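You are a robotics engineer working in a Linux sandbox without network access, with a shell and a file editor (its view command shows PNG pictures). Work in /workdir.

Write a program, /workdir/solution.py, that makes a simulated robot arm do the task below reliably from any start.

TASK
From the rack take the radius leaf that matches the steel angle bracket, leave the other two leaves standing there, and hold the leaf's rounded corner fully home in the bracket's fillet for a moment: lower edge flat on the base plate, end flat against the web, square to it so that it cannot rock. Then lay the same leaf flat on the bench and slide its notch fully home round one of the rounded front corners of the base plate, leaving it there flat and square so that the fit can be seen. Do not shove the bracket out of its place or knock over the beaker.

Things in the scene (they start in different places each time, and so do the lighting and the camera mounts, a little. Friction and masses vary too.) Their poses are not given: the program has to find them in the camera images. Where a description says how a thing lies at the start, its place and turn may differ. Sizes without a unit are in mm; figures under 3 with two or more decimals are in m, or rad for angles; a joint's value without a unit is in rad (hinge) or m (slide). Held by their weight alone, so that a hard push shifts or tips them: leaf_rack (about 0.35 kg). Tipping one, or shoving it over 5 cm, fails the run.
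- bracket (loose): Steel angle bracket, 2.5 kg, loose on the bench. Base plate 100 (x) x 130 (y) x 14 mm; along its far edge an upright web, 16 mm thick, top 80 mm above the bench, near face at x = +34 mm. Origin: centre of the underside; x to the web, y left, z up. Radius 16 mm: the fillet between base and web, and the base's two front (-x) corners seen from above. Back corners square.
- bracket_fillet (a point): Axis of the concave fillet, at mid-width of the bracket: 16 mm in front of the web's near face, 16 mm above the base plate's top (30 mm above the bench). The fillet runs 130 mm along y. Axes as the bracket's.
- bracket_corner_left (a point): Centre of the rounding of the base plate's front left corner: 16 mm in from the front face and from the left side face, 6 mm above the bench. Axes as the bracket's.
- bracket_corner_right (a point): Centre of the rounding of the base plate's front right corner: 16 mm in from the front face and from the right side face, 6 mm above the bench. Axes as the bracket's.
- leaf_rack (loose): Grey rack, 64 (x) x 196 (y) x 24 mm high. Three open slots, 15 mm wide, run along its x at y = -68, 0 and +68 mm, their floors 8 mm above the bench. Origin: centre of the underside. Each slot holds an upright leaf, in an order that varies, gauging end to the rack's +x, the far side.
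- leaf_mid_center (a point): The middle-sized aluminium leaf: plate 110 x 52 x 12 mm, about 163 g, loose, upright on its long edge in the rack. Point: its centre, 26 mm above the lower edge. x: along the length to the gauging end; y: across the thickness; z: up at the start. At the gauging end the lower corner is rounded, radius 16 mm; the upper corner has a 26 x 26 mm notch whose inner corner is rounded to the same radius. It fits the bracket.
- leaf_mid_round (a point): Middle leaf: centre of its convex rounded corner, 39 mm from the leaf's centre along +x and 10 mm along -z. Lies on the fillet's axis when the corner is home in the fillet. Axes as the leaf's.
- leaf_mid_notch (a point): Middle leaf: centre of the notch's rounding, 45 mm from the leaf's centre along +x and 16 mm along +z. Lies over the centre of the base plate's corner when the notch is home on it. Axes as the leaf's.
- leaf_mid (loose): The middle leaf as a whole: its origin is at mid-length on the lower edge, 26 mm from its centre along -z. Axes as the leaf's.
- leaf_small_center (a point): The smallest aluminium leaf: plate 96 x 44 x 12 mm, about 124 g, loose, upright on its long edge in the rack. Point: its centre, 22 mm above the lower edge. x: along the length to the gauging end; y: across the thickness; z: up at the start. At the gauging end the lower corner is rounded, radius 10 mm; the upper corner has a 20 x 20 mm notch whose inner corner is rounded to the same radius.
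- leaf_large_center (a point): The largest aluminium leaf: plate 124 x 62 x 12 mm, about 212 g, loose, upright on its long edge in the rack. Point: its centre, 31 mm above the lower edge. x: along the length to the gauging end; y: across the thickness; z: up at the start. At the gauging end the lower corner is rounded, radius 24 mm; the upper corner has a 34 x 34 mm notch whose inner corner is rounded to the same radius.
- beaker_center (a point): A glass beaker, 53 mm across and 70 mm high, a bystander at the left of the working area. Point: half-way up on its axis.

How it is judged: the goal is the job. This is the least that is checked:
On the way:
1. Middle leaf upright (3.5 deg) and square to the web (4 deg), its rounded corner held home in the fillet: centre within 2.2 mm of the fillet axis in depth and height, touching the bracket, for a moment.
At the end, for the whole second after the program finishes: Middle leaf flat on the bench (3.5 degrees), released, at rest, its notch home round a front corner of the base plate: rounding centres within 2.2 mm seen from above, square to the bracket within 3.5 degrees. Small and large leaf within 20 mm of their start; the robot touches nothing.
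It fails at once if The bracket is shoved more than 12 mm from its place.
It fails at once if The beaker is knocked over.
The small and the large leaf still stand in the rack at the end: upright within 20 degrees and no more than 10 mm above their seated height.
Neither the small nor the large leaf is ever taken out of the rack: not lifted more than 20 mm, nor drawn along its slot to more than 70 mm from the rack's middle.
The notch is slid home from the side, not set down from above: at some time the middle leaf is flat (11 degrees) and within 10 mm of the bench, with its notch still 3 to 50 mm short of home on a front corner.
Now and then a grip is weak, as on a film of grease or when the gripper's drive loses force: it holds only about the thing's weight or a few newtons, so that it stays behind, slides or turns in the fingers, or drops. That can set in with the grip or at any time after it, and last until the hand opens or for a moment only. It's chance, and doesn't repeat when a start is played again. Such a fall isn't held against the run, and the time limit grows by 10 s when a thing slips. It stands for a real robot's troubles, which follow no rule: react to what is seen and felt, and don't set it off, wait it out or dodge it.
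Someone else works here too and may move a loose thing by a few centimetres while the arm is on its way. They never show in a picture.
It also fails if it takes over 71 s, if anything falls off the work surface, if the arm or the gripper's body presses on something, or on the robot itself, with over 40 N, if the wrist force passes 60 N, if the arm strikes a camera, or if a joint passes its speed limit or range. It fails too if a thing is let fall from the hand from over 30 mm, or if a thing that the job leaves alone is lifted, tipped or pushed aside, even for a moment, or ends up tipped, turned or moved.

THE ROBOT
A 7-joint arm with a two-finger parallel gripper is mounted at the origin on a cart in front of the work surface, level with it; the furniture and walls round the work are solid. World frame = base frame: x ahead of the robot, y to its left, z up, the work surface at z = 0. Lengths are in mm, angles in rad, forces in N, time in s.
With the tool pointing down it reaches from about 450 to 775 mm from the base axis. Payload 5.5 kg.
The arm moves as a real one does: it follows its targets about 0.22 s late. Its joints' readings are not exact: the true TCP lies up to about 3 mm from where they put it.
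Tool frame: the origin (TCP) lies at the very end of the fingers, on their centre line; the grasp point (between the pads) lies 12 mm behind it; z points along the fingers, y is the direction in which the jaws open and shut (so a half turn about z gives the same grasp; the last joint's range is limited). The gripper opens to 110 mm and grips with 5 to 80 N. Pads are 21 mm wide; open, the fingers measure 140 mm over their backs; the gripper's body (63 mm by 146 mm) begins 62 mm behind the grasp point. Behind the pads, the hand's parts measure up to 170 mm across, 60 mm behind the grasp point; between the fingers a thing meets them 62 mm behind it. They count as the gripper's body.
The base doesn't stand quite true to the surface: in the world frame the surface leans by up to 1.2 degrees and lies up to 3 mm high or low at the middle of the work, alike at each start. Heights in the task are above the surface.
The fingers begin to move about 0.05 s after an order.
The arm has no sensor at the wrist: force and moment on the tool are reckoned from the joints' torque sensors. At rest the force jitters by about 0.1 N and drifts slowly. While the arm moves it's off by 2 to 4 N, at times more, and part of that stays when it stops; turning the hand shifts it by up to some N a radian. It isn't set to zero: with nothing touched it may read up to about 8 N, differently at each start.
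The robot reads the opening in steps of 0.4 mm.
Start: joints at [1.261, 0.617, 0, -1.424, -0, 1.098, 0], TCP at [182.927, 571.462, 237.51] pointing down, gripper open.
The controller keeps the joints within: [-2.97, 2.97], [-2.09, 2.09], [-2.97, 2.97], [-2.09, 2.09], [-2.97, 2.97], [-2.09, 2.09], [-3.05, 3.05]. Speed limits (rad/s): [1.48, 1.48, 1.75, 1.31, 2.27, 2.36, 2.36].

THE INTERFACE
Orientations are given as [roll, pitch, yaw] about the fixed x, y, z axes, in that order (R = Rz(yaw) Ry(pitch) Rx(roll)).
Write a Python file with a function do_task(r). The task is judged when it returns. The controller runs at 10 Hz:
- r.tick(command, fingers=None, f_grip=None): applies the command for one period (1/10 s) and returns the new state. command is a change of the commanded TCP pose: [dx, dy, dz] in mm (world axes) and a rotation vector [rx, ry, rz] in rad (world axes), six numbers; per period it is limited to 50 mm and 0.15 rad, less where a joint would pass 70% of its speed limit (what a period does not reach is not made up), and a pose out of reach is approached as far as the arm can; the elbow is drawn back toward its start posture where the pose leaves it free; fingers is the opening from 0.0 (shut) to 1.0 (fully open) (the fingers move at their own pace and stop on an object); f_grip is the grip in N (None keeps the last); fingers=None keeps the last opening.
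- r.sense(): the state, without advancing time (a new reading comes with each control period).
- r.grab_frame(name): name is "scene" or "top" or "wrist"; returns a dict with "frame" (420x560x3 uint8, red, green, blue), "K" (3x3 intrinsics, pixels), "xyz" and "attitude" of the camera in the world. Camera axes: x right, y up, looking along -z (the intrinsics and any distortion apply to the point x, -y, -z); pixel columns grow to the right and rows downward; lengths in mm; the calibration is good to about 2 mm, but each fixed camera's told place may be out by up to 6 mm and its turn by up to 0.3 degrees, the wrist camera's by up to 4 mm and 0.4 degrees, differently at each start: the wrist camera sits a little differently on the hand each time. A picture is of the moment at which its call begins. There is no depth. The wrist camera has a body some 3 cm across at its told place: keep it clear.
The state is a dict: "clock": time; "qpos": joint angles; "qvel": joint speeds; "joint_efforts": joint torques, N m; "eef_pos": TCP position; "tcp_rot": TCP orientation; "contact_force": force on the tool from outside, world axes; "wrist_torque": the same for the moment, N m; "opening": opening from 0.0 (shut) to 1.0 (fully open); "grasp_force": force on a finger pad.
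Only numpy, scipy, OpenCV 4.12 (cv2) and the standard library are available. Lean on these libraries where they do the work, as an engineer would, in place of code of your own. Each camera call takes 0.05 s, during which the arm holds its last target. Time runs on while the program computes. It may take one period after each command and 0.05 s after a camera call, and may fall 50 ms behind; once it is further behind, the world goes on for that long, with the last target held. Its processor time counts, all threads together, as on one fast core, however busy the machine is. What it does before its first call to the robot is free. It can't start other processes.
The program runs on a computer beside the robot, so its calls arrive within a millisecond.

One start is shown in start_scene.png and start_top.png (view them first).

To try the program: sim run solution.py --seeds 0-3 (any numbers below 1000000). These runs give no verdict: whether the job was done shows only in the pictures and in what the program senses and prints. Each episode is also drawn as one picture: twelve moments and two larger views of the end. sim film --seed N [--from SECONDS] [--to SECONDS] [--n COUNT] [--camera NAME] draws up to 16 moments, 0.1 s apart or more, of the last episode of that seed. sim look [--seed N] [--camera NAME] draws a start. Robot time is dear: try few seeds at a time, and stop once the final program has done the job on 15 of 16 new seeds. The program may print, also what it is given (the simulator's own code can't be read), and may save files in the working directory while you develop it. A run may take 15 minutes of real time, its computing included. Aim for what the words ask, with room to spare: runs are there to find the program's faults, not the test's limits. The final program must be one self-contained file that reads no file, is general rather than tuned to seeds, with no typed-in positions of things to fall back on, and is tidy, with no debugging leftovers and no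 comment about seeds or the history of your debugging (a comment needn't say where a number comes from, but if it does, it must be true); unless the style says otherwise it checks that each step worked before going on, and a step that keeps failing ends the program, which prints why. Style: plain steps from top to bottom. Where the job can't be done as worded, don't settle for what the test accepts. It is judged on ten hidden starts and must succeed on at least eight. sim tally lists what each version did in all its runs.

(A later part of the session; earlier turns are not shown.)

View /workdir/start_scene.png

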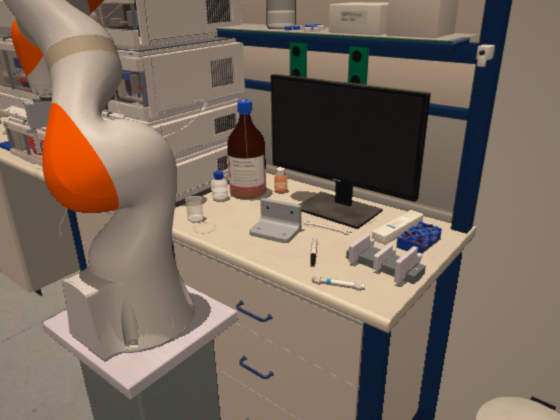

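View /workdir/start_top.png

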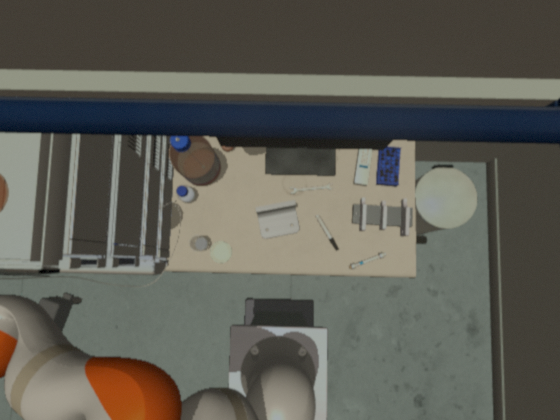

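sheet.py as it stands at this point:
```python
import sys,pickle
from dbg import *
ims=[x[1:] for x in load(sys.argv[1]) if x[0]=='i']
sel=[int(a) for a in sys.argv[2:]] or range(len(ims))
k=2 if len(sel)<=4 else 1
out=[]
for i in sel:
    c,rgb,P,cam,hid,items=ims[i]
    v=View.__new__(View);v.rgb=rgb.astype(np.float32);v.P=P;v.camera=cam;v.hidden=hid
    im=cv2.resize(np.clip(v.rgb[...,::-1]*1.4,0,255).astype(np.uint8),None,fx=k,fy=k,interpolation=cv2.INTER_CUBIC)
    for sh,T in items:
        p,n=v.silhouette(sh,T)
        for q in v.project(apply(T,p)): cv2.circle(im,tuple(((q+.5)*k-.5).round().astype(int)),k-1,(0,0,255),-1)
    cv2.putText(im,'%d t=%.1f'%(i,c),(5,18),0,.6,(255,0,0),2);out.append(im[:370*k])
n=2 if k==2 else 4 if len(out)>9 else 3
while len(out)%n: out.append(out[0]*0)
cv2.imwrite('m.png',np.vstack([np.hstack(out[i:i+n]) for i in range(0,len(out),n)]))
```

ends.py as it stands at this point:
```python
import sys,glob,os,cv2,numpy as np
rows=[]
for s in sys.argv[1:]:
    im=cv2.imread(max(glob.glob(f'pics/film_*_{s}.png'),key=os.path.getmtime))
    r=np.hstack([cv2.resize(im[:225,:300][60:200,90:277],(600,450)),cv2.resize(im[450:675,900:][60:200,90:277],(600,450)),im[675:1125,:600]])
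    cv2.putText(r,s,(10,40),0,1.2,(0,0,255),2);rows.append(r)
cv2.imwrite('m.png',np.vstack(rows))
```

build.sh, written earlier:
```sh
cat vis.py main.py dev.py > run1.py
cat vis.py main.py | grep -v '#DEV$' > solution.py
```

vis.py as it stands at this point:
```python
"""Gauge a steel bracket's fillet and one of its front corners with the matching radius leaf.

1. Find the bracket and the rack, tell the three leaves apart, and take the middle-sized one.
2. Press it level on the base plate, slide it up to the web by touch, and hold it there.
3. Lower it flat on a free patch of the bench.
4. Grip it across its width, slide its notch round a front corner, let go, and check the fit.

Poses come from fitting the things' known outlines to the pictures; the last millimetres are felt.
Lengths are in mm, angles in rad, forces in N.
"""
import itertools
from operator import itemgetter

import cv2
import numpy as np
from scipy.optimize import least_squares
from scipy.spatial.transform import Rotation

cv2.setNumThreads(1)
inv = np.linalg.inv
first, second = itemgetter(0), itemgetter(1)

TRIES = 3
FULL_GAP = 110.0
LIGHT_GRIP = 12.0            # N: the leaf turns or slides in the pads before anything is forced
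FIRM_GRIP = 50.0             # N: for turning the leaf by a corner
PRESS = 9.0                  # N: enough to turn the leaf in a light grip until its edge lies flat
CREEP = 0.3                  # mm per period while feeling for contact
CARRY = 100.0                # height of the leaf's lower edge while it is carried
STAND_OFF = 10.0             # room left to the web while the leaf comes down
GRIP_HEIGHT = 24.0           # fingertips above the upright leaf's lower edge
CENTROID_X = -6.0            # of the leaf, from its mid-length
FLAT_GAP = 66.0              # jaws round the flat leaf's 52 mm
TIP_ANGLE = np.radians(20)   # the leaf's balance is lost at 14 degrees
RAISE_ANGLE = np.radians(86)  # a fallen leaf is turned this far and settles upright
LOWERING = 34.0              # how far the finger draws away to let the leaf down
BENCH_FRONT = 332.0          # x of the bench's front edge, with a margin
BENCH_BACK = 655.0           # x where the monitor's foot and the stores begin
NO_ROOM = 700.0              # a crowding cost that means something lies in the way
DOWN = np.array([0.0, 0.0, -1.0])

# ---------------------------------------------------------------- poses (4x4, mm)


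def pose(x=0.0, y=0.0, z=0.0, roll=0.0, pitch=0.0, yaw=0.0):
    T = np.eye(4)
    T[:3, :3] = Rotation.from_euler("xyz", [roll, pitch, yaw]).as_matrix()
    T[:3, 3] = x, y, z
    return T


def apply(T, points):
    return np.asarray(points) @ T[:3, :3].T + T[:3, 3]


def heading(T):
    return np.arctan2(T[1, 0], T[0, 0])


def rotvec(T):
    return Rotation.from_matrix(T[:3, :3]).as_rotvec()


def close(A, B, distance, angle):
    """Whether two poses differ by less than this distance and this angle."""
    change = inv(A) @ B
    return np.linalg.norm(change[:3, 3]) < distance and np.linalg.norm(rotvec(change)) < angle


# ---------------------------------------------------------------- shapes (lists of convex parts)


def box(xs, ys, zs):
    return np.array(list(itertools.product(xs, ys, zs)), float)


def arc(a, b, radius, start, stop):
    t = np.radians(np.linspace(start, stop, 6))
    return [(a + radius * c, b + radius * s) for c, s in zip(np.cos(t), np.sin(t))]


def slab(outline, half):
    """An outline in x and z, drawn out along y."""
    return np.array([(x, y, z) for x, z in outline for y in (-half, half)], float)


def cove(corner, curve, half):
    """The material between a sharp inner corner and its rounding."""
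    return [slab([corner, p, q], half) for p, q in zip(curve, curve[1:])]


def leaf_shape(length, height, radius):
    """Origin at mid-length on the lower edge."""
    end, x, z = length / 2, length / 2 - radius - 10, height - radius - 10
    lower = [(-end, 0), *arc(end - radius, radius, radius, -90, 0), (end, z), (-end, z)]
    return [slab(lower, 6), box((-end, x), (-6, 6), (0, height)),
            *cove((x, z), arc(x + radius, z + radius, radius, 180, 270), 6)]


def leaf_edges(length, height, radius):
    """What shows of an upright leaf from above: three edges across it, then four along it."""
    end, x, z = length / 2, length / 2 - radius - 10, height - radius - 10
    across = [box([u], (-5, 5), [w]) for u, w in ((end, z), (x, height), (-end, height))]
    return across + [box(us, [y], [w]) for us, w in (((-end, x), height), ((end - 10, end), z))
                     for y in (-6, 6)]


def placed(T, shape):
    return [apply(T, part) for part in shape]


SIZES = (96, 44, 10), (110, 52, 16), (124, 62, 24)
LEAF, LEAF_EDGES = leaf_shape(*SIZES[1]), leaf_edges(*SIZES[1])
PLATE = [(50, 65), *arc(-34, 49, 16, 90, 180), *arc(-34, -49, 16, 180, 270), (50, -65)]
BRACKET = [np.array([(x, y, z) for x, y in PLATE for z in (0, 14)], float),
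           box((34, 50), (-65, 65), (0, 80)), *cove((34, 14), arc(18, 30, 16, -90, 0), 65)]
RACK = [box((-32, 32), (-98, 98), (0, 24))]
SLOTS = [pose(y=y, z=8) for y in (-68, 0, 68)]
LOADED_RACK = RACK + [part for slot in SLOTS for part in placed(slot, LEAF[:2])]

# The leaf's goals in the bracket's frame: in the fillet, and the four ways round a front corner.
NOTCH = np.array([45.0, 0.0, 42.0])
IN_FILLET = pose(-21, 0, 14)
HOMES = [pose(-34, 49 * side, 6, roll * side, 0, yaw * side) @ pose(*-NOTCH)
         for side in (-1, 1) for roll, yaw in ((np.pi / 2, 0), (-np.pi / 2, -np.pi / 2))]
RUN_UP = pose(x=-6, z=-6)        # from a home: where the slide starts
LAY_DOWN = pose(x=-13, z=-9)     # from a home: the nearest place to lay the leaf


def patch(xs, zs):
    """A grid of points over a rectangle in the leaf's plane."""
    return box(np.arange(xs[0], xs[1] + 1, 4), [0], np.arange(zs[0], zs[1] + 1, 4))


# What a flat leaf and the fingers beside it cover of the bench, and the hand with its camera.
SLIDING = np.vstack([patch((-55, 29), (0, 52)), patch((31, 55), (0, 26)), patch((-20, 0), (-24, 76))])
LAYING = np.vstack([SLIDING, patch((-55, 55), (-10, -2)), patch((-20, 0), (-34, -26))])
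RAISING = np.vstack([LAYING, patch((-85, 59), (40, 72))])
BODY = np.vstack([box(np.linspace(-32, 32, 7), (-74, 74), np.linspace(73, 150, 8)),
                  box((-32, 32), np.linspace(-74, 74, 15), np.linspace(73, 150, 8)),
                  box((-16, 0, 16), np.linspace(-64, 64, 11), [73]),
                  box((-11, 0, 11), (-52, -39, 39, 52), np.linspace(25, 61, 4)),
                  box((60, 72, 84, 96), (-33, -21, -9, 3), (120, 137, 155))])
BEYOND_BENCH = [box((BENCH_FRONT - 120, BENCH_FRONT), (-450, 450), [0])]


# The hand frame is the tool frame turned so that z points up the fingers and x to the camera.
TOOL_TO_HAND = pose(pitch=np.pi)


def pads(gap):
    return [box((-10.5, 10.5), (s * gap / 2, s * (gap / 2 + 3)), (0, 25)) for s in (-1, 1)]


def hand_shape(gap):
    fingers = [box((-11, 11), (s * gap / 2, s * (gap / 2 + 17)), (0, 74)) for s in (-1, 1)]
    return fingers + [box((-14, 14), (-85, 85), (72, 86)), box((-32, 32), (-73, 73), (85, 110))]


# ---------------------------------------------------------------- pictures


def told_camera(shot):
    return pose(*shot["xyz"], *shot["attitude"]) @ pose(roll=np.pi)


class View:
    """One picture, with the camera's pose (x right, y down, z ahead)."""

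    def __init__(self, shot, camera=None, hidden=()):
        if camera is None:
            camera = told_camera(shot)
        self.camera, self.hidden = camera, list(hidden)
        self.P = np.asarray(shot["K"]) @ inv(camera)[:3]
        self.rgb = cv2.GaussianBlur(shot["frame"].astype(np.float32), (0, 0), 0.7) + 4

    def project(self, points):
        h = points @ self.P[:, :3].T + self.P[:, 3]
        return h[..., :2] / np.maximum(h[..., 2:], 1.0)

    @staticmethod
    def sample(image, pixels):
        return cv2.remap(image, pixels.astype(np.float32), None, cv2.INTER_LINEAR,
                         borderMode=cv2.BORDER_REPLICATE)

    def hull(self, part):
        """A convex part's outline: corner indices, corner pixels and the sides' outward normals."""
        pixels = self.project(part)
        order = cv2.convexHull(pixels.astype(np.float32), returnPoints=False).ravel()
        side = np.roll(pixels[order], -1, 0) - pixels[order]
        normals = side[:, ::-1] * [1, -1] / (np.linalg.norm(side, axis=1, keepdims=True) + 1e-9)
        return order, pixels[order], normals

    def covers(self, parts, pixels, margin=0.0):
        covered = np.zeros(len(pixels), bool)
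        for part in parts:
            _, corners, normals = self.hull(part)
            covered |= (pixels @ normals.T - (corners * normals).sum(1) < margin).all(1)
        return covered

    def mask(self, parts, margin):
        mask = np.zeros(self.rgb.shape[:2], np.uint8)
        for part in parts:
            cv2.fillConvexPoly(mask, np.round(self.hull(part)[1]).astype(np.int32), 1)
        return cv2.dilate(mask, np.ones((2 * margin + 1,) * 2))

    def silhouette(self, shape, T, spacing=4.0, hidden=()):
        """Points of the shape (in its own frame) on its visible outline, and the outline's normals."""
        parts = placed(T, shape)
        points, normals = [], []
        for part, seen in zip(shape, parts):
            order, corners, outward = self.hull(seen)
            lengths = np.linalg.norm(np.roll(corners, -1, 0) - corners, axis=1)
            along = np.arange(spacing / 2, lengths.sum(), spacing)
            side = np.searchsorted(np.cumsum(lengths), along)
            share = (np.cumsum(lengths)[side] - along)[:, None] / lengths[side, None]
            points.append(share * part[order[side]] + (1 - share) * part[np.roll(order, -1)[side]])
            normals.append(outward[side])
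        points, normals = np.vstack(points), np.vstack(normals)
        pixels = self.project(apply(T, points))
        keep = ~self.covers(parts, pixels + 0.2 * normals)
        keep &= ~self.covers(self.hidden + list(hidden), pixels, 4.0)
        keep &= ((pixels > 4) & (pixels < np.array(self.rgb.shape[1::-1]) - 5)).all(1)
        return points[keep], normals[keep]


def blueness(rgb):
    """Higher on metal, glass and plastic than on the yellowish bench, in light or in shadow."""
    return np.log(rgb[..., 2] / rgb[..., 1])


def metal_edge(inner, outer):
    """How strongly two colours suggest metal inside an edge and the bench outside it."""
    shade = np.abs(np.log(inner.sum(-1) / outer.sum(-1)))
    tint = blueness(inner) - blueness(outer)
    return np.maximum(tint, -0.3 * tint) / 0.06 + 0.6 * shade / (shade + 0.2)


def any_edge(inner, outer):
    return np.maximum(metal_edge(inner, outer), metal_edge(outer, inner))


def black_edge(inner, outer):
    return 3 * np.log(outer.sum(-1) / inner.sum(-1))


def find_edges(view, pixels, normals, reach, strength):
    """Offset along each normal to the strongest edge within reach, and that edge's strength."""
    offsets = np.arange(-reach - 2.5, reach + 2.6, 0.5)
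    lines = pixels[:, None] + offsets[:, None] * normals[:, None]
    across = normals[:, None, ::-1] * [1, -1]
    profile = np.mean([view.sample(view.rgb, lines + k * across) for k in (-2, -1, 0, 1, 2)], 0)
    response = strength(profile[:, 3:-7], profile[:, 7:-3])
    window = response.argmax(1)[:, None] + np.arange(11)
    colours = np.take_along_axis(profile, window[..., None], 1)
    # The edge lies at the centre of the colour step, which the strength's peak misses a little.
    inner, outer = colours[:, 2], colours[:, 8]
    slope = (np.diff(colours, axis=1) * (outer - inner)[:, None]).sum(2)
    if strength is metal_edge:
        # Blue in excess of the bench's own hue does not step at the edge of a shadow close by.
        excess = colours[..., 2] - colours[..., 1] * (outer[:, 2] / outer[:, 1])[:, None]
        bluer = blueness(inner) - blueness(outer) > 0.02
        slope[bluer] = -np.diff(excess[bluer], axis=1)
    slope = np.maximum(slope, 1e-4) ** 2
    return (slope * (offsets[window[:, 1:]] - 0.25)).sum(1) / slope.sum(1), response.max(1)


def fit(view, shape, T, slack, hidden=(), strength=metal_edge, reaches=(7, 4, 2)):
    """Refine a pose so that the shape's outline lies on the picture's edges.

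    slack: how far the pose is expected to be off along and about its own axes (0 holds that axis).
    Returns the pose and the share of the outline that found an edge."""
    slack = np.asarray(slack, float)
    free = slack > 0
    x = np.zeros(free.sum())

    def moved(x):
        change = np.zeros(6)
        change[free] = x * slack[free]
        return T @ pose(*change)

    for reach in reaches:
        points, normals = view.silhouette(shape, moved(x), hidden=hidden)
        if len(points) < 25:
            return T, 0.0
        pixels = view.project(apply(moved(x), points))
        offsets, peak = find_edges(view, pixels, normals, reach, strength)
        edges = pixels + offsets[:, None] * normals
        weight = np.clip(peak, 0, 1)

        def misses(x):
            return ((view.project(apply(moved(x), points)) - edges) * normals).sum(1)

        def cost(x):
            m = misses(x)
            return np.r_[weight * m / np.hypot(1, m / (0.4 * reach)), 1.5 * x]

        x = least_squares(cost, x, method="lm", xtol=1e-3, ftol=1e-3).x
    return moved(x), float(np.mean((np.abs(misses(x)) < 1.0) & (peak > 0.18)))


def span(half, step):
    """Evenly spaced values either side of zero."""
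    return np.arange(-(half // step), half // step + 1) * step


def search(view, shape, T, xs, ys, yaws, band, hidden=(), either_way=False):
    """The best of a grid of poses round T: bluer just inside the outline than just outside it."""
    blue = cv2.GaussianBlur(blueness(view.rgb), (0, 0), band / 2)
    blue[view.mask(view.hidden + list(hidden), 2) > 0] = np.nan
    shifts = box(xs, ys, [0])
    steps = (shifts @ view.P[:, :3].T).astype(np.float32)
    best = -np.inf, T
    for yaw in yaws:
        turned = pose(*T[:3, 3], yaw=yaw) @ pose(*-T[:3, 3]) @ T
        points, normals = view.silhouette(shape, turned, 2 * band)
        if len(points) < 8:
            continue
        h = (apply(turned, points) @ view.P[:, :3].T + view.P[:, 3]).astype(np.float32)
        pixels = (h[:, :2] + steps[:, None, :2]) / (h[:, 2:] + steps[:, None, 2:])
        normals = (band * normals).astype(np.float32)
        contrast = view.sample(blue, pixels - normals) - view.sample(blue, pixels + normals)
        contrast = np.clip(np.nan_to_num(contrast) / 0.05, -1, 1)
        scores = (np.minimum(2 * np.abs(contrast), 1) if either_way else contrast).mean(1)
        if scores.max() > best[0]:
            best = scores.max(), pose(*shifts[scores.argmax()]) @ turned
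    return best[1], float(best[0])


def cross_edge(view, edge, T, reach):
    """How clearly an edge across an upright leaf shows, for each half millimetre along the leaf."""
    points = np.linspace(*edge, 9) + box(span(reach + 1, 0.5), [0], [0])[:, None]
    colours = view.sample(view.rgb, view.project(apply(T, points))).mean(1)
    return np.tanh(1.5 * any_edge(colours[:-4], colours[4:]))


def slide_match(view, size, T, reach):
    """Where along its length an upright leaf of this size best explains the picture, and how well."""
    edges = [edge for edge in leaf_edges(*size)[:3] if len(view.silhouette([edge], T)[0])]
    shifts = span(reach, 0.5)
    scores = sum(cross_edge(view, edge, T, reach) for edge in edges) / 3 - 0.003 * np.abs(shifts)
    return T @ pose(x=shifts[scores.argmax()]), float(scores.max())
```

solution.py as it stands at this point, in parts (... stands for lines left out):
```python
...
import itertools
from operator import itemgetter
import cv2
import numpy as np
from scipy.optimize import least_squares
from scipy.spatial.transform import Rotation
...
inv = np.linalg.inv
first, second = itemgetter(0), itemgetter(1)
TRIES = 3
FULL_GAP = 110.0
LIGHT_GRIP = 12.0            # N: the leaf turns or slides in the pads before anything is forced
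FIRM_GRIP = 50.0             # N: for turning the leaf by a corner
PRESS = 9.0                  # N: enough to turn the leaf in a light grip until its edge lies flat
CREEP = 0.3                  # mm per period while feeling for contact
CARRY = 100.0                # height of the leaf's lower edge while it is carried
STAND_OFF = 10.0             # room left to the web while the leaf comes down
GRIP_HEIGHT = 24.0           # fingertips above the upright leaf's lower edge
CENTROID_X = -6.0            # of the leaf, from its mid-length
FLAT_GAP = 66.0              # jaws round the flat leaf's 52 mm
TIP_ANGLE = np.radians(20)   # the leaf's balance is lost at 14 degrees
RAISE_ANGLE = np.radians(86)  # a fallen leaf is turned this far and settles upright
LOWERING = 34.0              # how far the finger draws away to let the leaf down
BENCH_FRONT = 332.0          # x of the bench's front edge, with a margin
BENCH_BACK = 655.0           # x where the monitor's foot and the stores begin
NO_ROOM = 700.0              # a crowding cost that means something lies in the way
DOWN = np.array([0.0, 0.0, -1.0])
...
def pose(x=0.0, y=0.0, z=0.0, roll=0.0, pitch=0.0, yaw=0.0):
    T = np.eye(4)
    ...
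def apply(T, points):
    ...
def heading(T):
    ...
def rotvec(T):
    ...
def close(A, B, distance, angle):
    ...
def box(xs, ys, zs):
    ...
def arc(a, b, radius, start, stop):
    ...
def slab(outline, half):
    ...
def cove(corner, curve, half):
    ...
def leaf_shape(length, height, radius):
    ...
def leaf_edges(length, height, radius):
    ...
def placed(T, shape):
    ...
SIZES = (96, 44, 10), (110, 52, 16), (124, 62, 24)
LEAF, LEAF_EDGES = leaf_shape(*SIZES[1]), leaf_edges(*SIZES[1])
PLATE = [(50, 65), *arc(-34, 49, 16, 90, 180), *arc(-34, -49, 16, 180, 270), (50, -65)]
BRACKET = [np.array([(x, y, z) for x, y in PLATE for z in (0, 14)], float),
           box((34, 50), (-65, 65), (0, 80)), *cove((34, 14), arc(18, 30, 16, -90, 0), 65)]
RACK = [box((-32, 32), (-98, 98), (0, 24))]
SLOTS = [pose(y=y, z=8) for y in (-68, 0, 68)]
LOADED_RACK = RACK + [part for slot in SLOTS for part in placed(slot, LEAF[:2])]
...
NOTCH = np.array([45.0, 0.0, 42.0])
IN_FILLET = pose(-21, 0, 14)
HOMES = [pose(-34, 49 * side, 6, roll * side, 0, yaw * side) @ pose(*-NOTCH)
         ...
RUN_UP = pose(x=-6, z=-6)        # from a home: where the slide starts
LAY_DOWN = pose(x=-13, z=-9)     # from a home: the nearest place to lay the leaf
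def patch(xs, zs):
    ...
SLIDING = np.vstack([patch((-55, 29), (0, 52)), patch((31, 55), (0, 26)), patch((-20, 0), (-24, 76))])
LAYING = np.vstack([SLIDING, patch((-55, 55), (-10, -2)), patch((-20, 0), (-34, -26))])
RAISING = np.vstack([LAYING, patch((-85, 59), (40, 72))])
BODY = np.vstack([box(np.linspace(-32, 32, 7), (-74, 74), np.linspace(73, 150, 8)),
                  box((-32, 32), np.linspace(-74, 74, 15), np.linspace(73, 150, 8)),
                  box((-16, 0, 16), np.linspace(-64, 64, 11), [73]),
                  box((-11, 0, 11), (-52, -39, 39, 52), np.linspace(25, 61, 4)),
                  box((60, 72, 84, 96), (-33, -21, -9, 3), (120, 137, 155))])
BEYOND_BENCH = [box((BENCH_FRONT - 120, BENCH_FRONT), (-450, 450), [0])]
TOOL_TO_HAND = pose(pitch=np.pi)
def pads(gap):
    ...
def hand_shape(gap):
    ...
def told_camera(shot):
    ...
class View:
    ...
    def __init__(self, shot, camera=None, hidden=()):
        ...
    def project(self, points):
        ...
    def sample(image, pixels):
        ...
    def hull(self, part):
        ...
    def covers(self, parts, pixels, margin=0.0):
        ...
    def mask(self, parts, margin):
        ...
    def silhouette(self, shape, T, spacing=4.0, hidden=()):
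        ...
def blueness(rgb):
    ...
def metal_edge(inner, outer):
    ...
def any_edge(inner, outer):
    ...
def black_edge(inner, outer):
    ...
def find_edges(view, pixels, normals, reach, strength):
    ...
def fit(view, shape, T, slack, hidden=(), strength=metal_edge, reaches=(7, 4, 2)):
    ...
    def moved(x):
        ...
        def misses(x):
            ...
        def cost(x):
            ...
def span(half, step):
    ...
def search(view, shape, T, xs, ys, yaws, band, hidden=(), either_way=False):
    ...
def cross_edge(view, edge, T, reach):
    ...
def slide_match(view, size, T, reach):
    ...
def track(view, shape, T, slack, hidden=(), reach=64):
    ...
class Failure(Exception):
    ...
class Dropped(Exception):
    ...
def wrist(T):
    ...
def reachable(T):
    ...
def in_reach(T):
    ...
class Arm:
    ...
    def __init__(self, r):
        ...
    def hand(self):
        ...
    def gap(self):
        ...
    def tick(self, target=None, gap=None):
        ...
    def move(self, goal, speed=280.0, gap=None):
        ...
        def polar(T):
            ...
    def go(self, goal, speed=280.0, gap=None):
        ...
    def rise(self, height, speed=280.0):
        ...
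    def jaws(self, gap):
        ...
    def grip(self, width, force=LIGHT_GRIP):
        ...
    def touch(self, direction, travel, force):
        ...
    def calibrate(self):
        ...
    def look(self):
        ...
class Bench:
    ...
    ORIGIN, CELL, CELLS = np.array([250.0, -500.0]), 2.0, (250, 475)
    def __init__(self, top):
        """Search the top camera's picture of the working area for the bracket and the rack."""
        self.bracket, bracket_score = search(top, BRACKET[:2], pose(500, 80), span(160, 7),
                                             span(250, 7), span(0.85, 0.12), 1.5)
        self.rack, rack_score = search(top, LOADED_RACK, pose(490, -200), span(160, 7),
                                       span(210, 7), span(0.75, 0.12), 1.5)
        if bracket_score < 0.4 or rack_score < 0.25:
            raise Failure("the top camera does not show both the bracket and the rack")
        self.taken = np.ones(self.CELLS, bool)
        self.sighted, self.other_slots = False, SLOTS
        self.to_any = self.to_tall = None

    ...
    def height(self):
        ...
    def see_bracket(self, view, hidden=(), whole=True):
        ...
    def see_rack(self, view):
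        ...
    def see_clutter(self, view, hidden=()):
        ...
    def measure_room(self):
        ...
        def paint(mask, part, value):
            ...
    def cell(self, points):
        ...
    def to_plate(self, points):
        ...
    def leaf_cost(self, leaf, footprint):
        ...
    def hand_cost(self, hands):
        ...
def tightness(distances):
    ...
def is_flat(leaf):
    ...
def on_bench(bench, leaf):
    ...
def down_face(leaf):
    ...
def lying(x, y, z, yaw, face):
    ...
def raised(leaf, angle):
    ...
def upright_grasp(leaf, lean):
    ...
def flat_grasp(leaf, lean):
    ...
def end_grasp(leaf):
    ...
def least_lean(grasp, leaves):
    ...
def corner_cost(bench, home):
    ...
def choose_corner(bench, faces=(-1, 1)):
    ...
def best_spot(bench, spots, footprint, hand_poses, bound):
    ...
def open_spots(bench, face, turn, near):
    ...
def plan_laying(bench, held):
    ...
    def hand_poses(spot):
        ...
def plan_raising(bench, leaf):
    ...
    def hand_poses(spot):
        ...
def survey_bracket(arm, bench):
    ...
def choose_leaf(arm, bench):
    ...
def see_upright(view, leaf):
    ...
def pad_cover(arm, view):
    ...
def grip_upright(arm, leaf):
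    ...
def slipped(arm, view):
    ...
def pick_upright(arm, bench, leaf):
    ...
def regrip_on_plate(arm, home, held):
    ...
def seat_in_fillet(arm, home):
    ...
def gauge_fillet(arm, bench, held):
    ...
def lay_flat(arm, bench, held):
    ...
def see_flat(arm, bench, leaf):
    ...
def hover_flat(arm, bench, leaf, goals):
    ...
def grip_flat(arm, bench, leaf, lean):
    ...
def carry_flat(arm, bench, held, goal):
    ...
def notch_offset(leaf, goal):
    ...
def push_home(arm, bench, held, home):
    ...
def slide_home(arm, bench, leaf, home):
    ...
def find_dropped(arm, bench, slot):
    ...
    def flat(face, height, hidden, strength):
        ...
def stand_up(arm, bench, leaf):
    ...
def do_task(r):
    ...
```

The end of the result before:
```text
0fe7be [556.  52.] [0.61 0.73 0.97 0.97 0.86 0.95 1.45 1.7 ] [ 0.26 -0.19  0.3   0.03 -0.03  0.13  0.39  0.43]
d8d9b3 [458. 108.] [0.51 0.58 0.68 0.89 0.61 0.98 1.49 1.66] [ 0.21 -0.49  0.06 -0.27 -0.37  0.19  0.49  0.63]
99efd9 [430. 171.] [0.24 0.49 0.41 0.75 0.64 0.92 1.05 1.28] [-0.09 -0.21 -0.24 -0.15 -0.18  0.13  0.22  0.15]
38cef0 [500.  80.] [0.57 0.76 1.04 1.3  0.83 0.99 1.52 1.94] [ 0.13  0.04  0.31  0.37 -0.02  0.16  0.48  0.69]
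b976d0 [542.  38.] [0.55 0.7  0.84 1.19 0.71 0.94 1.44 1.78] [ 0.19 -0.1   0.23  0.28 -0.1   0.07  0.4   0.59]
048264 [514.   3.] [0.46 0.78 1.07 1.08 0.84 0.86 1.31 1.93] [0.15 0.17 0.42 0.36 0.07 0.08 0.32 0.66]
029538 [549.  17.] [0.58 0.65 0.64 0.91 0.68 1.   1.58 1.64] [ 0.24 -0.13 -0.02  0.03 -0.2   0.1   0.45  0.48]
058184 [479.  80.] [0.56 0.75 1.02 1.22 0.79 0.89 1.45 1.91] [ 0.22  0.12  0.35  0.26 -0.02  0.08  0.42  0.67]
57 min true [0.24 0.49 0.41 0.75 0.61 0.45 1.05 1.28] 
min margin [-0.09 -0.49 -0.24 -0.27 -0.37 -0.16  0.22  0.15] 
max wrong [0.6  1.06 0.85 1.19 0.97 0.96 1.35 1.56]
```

```bash
cd /workdir && python3 - <<'E' && sh build.sh && sim run run1.py --seeds 423 > o3.txt; cut -c1-150 o3.txt; python3 sheet.py $(grep -o 'tag [0-9]*' o3.txt | cut -c5-)
s=open('vis.py').read()
a=s.index('def search(');b=s.index('def cross_edge')
s=s[:a]+'''def search(view, shape, T, xs, ys, yaws, band, hidden=(), either_way=False, shaded=()):
    """The best of a grid of poses round T: bluer just inside the outline than just outside it.

    shaded: faces of the shape that are darker than what surrounds them, as a second clue."""
    cues = np.dstack([blueness(view.rgb) / 0.05, -np.log(view.rgb[..., 1]) / 0.2])
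    cues = cv2.GaussianBlur(cues, (0, 0), band / 2)
    cues[view.mask(view.hidden + list(hidden), 2) > 0] = np.nan
    blue, dark = cv2.split(cues)
    shifts = box(xs, ys, [0])
    steps = (shifts @ view.P[:, :3].T).astype(np.float32)

    def contrast(cue, parts, turned):
        points, normals = view.silhouette(parts, turned, 2 * band)
        if len(points) < 8:
            return np.zeros((len(shifts), 1))
        h = (apply(turned, points) @ view.P[:, :3].T + view.P[:, 3]).astype(np.float32)
        pixels = (h[:, :2] + steps[:, None, :2]) / (h[:, 2:] + steps[:, None, 2:])
        normals = (band * normals).astype(np.float32)
        step = view.sample(cue, pixels - normals) - view.sample(cue, pixels + normals)
        return np.clip(np.nan_to_num(step), -1, 1)

    best = 0.0, T
    for yaw in yaws:
        turned = pose(*T[:3, 3], yaw=yaw) @ pose(*-T[:3, 3]) @ T
        outline = contrast(blue, shape, turned)
        scores = (np.minimum(2 * np.abs(outline), 1) if either_way else outline).mean(1)
        if shaded:
            scores += contrast(dark, shaded, turned).mean(1)
        if scores.max() > best[0]:
            best = scores.max(), pose(*shifts[scores.argmax()]) @ turned
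    return best[1], float(best[0])


'''+s[b:]
s=s.replace("RACK = [box((-32, 32), (-98","WEB_FACE = [box([34], (-65, 65), (20, 80))]\nRACK = [box((-32, 32), (-98",1)
open('vis.py','w').write(s)
s=open('main.py').read()
s=s.replace("span(0.85, 0.12), 1.5)","span(0.85, 0.12), 1.5, shaded=WEB_FACE)").replace("bracket_score < 0.4","bracket_score < 0.7")
open('main.py','w').write(s)
E
```

View /workdir/m.png

```text
seed 423: ran (49.93 s, 0.53 s of it while the program computed)
  peaks (forces smoothed over 0.04 s; joint_speed as a share of its limit): {'wrist_N': 23.92, 'joint_speed': 0.48}
  printed:
    tag 047646
    0.1 cal [-0.21  2.11  1.57 -0.03  0.   -0.01] 0.76
    0.4 top [430.   171.     0.     0.     0.    20.63] 1.01 [ 420.   -291.      0.      0.      0.     13.75] 0.43
    4.3 track 7 [431.61 170.78  -1.86   0.     0.    17.92] 0.85
    7.0 rack [ 414.24 -291.35   -0.67    0.      0.     13.54] 0.67
    7.0 sizes [0.36 0.42 0.86 0.88 0.64 0.59 0.47 0.87 0.44] [1.74 1.97 2.61]
    8.5 rack [ 413.49 -292.6    -0.97    0.      0.     13.53] 0.68
    8.5 upright [ 400.77 -225.09    7.33    0.      0.     13.32] 0.92
    9.9 grip 11.91
    10.6 cover -0.04 12.0
    11.8 cover -0.13 12.0
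    14.2 track 7 [431.37 168.92  -2.18   0.     0.    17.25] 0.84
    14.2 cover -0.38 12.0
    15.6 track 7 [432.55 168.47  -1.04   0.     0.    17.3 ] 0.73
    15.6 cover -0.05 12.0
    17.5   touch [ 0.  0. -1.] 2.92 [-0.61 -0.58 -0.44  2.63 16.94 24.98 17.51]
    19.4   touch [0.95 0.3  0.  ] 3.66 [-0.15 -0.05 -0.    0.36  3.02  4.93  3.17]
    19.9   touch [ 0.  0. -1.] 0.26 [ 0.   -0.44  0.19  9.83 22.28 17.61]
    19.9 FILLET True 0.13 -0.87
    20.8 hold [-2.23  1.73 10.84]
    20.8 track 7 [432.18 168.31  -1.04   0.     0.    17.24] 0.75
    21.1 homes [ 31.45 411.49    inf 648.48]
    21.1 plan 73.09 [-79. -91.   6. -90.   0.   0.] [ 25.23  -0.   -19.61  -0.     8.71  -0.  ]
    23.9 track 7 [432.26 168.9   -1.04   0.     0.    17.17] 0.9
    23.9 cover -0.06 12.0
    26.1   touch [ 0.  0. -1.] 2.5 [-0.2  -0.18 -0.21  0.18 10.66 22.57 18.76]
    30.1 track 7 [432.1  170.44  -1.04   0.     0.    17.32] 0.9
    30.1 track 7 [403.36  33.6    4.54 -90.     0.     8.63] 0.87
    30.1 CORNER 16.65 -38.36 8.69
    32.1 grip 51.75
    32.2 track 7 [431.84 170.25  -1.04   0.     0.    17.59] 0.85
    32.2 track 7 [403.34  33.64   5.01 -90.     0.     8.52] 0.8
    33.3 track 7 [432.48 169.52  -1.04   0.     0.    17.18] 0.8
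    35.6   touch [ 0.  0. -1.] 3.48 [ 0.01  0.06 -0.07 -0.14  7.27 22.57 17.6 ]
    36.0 track 7 [432.45 169.28  -1.04   0.     0.    17.25] 0.93
    36.0 track 7 [379.94  52.2    5.17 -90.     0.    17.  ] 0.91
    36.4 track 7 [432.46 169.19  -1.04   0.     0.    17.22] 0.89
    36.4 track 7 [381.31  53.79   5.38 -90.    -0.    17.27] 0.97
    37.0 track 7 [432.47 169.22  -1.04   0.     0.    17.15] 0.92
    37.0 track 7 [382.38  56.26   5.15 -90.     0.    17.15] 0.98
    37.8   touch [-0.29  0.96  0.  ] 1.25 [-0.09  0.09  0.37  0.41  3.08  5.07  4.31]
    38.3   touch [-0.29  0.96  0.  ] 0.29 [ 0.   -0.84  0.06  1.06  1.37 -0.32]
    39.2   touch [0.96 0.29 0.  ] 1.43 [-0.86 -0.67 -0.56 -0.42  1.65  3.67  2.52]
    40.6 track 7 [432.33 169.98  -1.04   0.     0.    17.09] 1.0
    40.6 track 7 [380.55  57.41   4.93 -90.     0.05  17.19] 0.73
    40.6 CORNER -3.65 -1.3 -0.1
    42.6 grip 51.75
    42.7 track 7 [432.48 169.45  -1.04   0.     0.    17.  ] 0.98
    42.7 track 7 [383.06  58.15   4.69 -90.     0.05  17.05] 0.97
    43.3 track 7 [432.48 169.42  -1.04   0.     0.    17.03] 0.9
    43.3 track 7 [381.07  54.54   4.98 -90.     0.    16.99] 0.88
    43.9 track 7 [432.49 169.47  -1.04   0.     0.    16.8 ] 0.9
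    43.9 track 7 [382.16  56.64   5.04 -90.     0.    16.96] 0.91
    44.7   touch [-0.29  0.96  0.  ] 1.28 [-0.19 -0.33 -0.25 -0.3   2.73  5.52  4.09]
    45.2   touch [-0.29  0.96  0.  ] 0.25 [ 0.   -1.03 -0.07  1.22  1.49 -0.11]
    46.1   touch [0.96 0.29 0.  ] 1.36 [-0.48 -0.8  -0.75 -0.91  1.81  3.58  2.25]
    47.5 track 7 [432.36 170.27  -1.04   0.     0.    16.94] 0.99
    47.5 track 7 [382.84  58.67   4.59 -90.     0.06  16.97] 0.92
    47.5 CORNER -0.91 -1.31 -0.02
    Done: the fillet is gauged and the notch is home on a front corner, to 1.6 mm.
seed 423 drawn, picture: /workdir/pics/film_98_423.png
1 run
```

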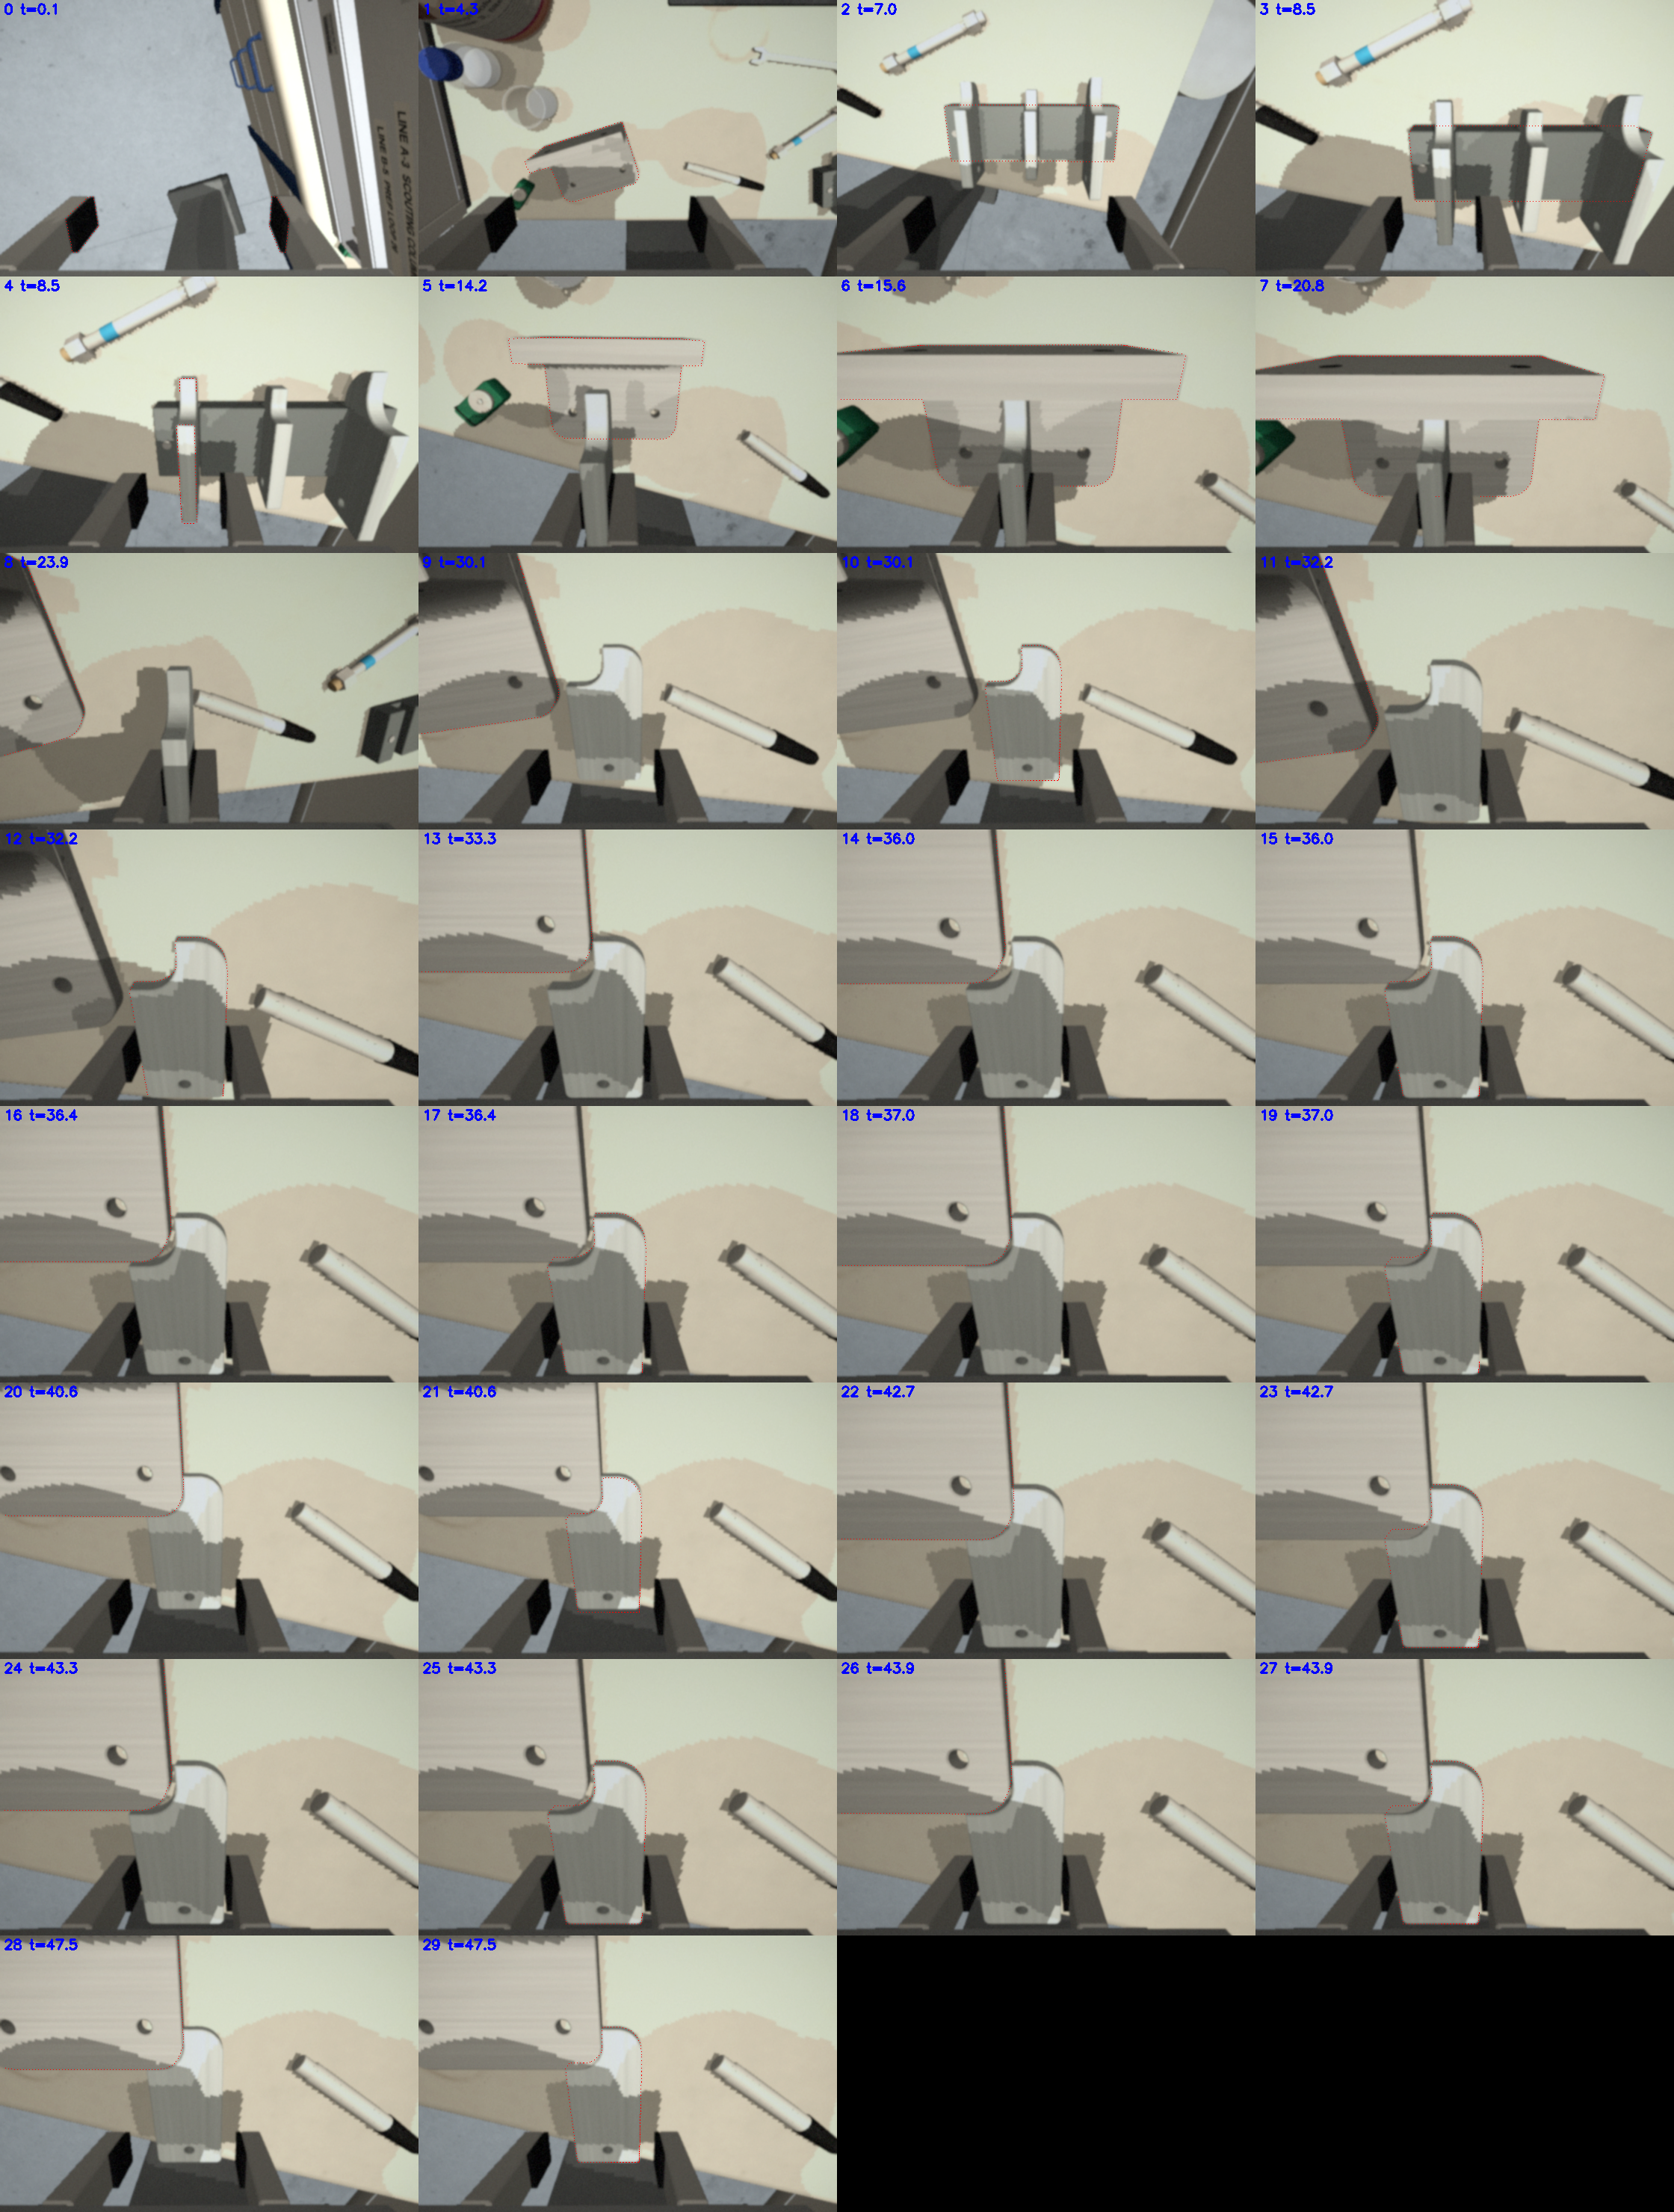

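```bash
cd /workdir && awk 'length>110{print FILENAME": "FNR}' solution.py; grep -nE "DEV|[^.]log\(|show\(|TEST|dbg|seed|open\(" solution.py; md5sum solution.py; sim run solution.py --seeds 302,500-503 | grep -v drawn; python3 ends.py 500 501 502 503
```

View /workdir/m.png

```text
89c103055cc3de81d46ef557a6931b2d  solution.py
seed 302: ran (41.1 s, 0.9 s of it while the program computed)
  peaks (forces smoothed over 0.04 s; joint_speed as a share of its limit): {'wrist_N': 20.92, 'joint_speed': 0.52}
  printed:
    Done: the fillet is gauged and the notch is home on a front corner, to 1.0 mm.
seed 500: ran (45.84 s, 0.39 s of it while the program computed)
  peaks (forces smoothed over 0.04 s; joint_speed as a share of its limit): {'wrist_N': 22.82, 'joint_speed': 0.64}
  printed:
    The leaf slipped as it was lifted: setting it back.
    Done: the fillet is gauged and the notch is home on a front corner, to 0.3 mm.
seed 501: ran (43.39 s, 0.44 s of it while the program computed)
  peaks (forces smoothed over 0.04 s; joint_speed as a share of its limit): {'wrist_N': 24.54, 'joint_speed': 0.5}
  printed:
    Done: the fillet is gauged and the notch is home on a front corner, to 0.8 mm.
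seed 502: ran (47.1 s, 0.65 s of it while the program computed)
  peaks (forces smoothed over 0.04 s; joint_speed as a share of its limit): {'wrist_N': 21.55, 'joint_speed': 0.51}
  printed:
    Done: the fillet is gauged and the notch is home on a front corner, to 0.6 mm.
seed 503: ran (40.02 s, 0.37 s of it while the program computed)
  peaks (forces smoothed over 0.04 s; joint_speed as a share of its limit): {'wrist_N': 20.93, 'joint_speed': 0.57}
  printed:
    Done: the fillet is gauged and the notch is home on a front corner, to 0.7 mm.
5 run
```

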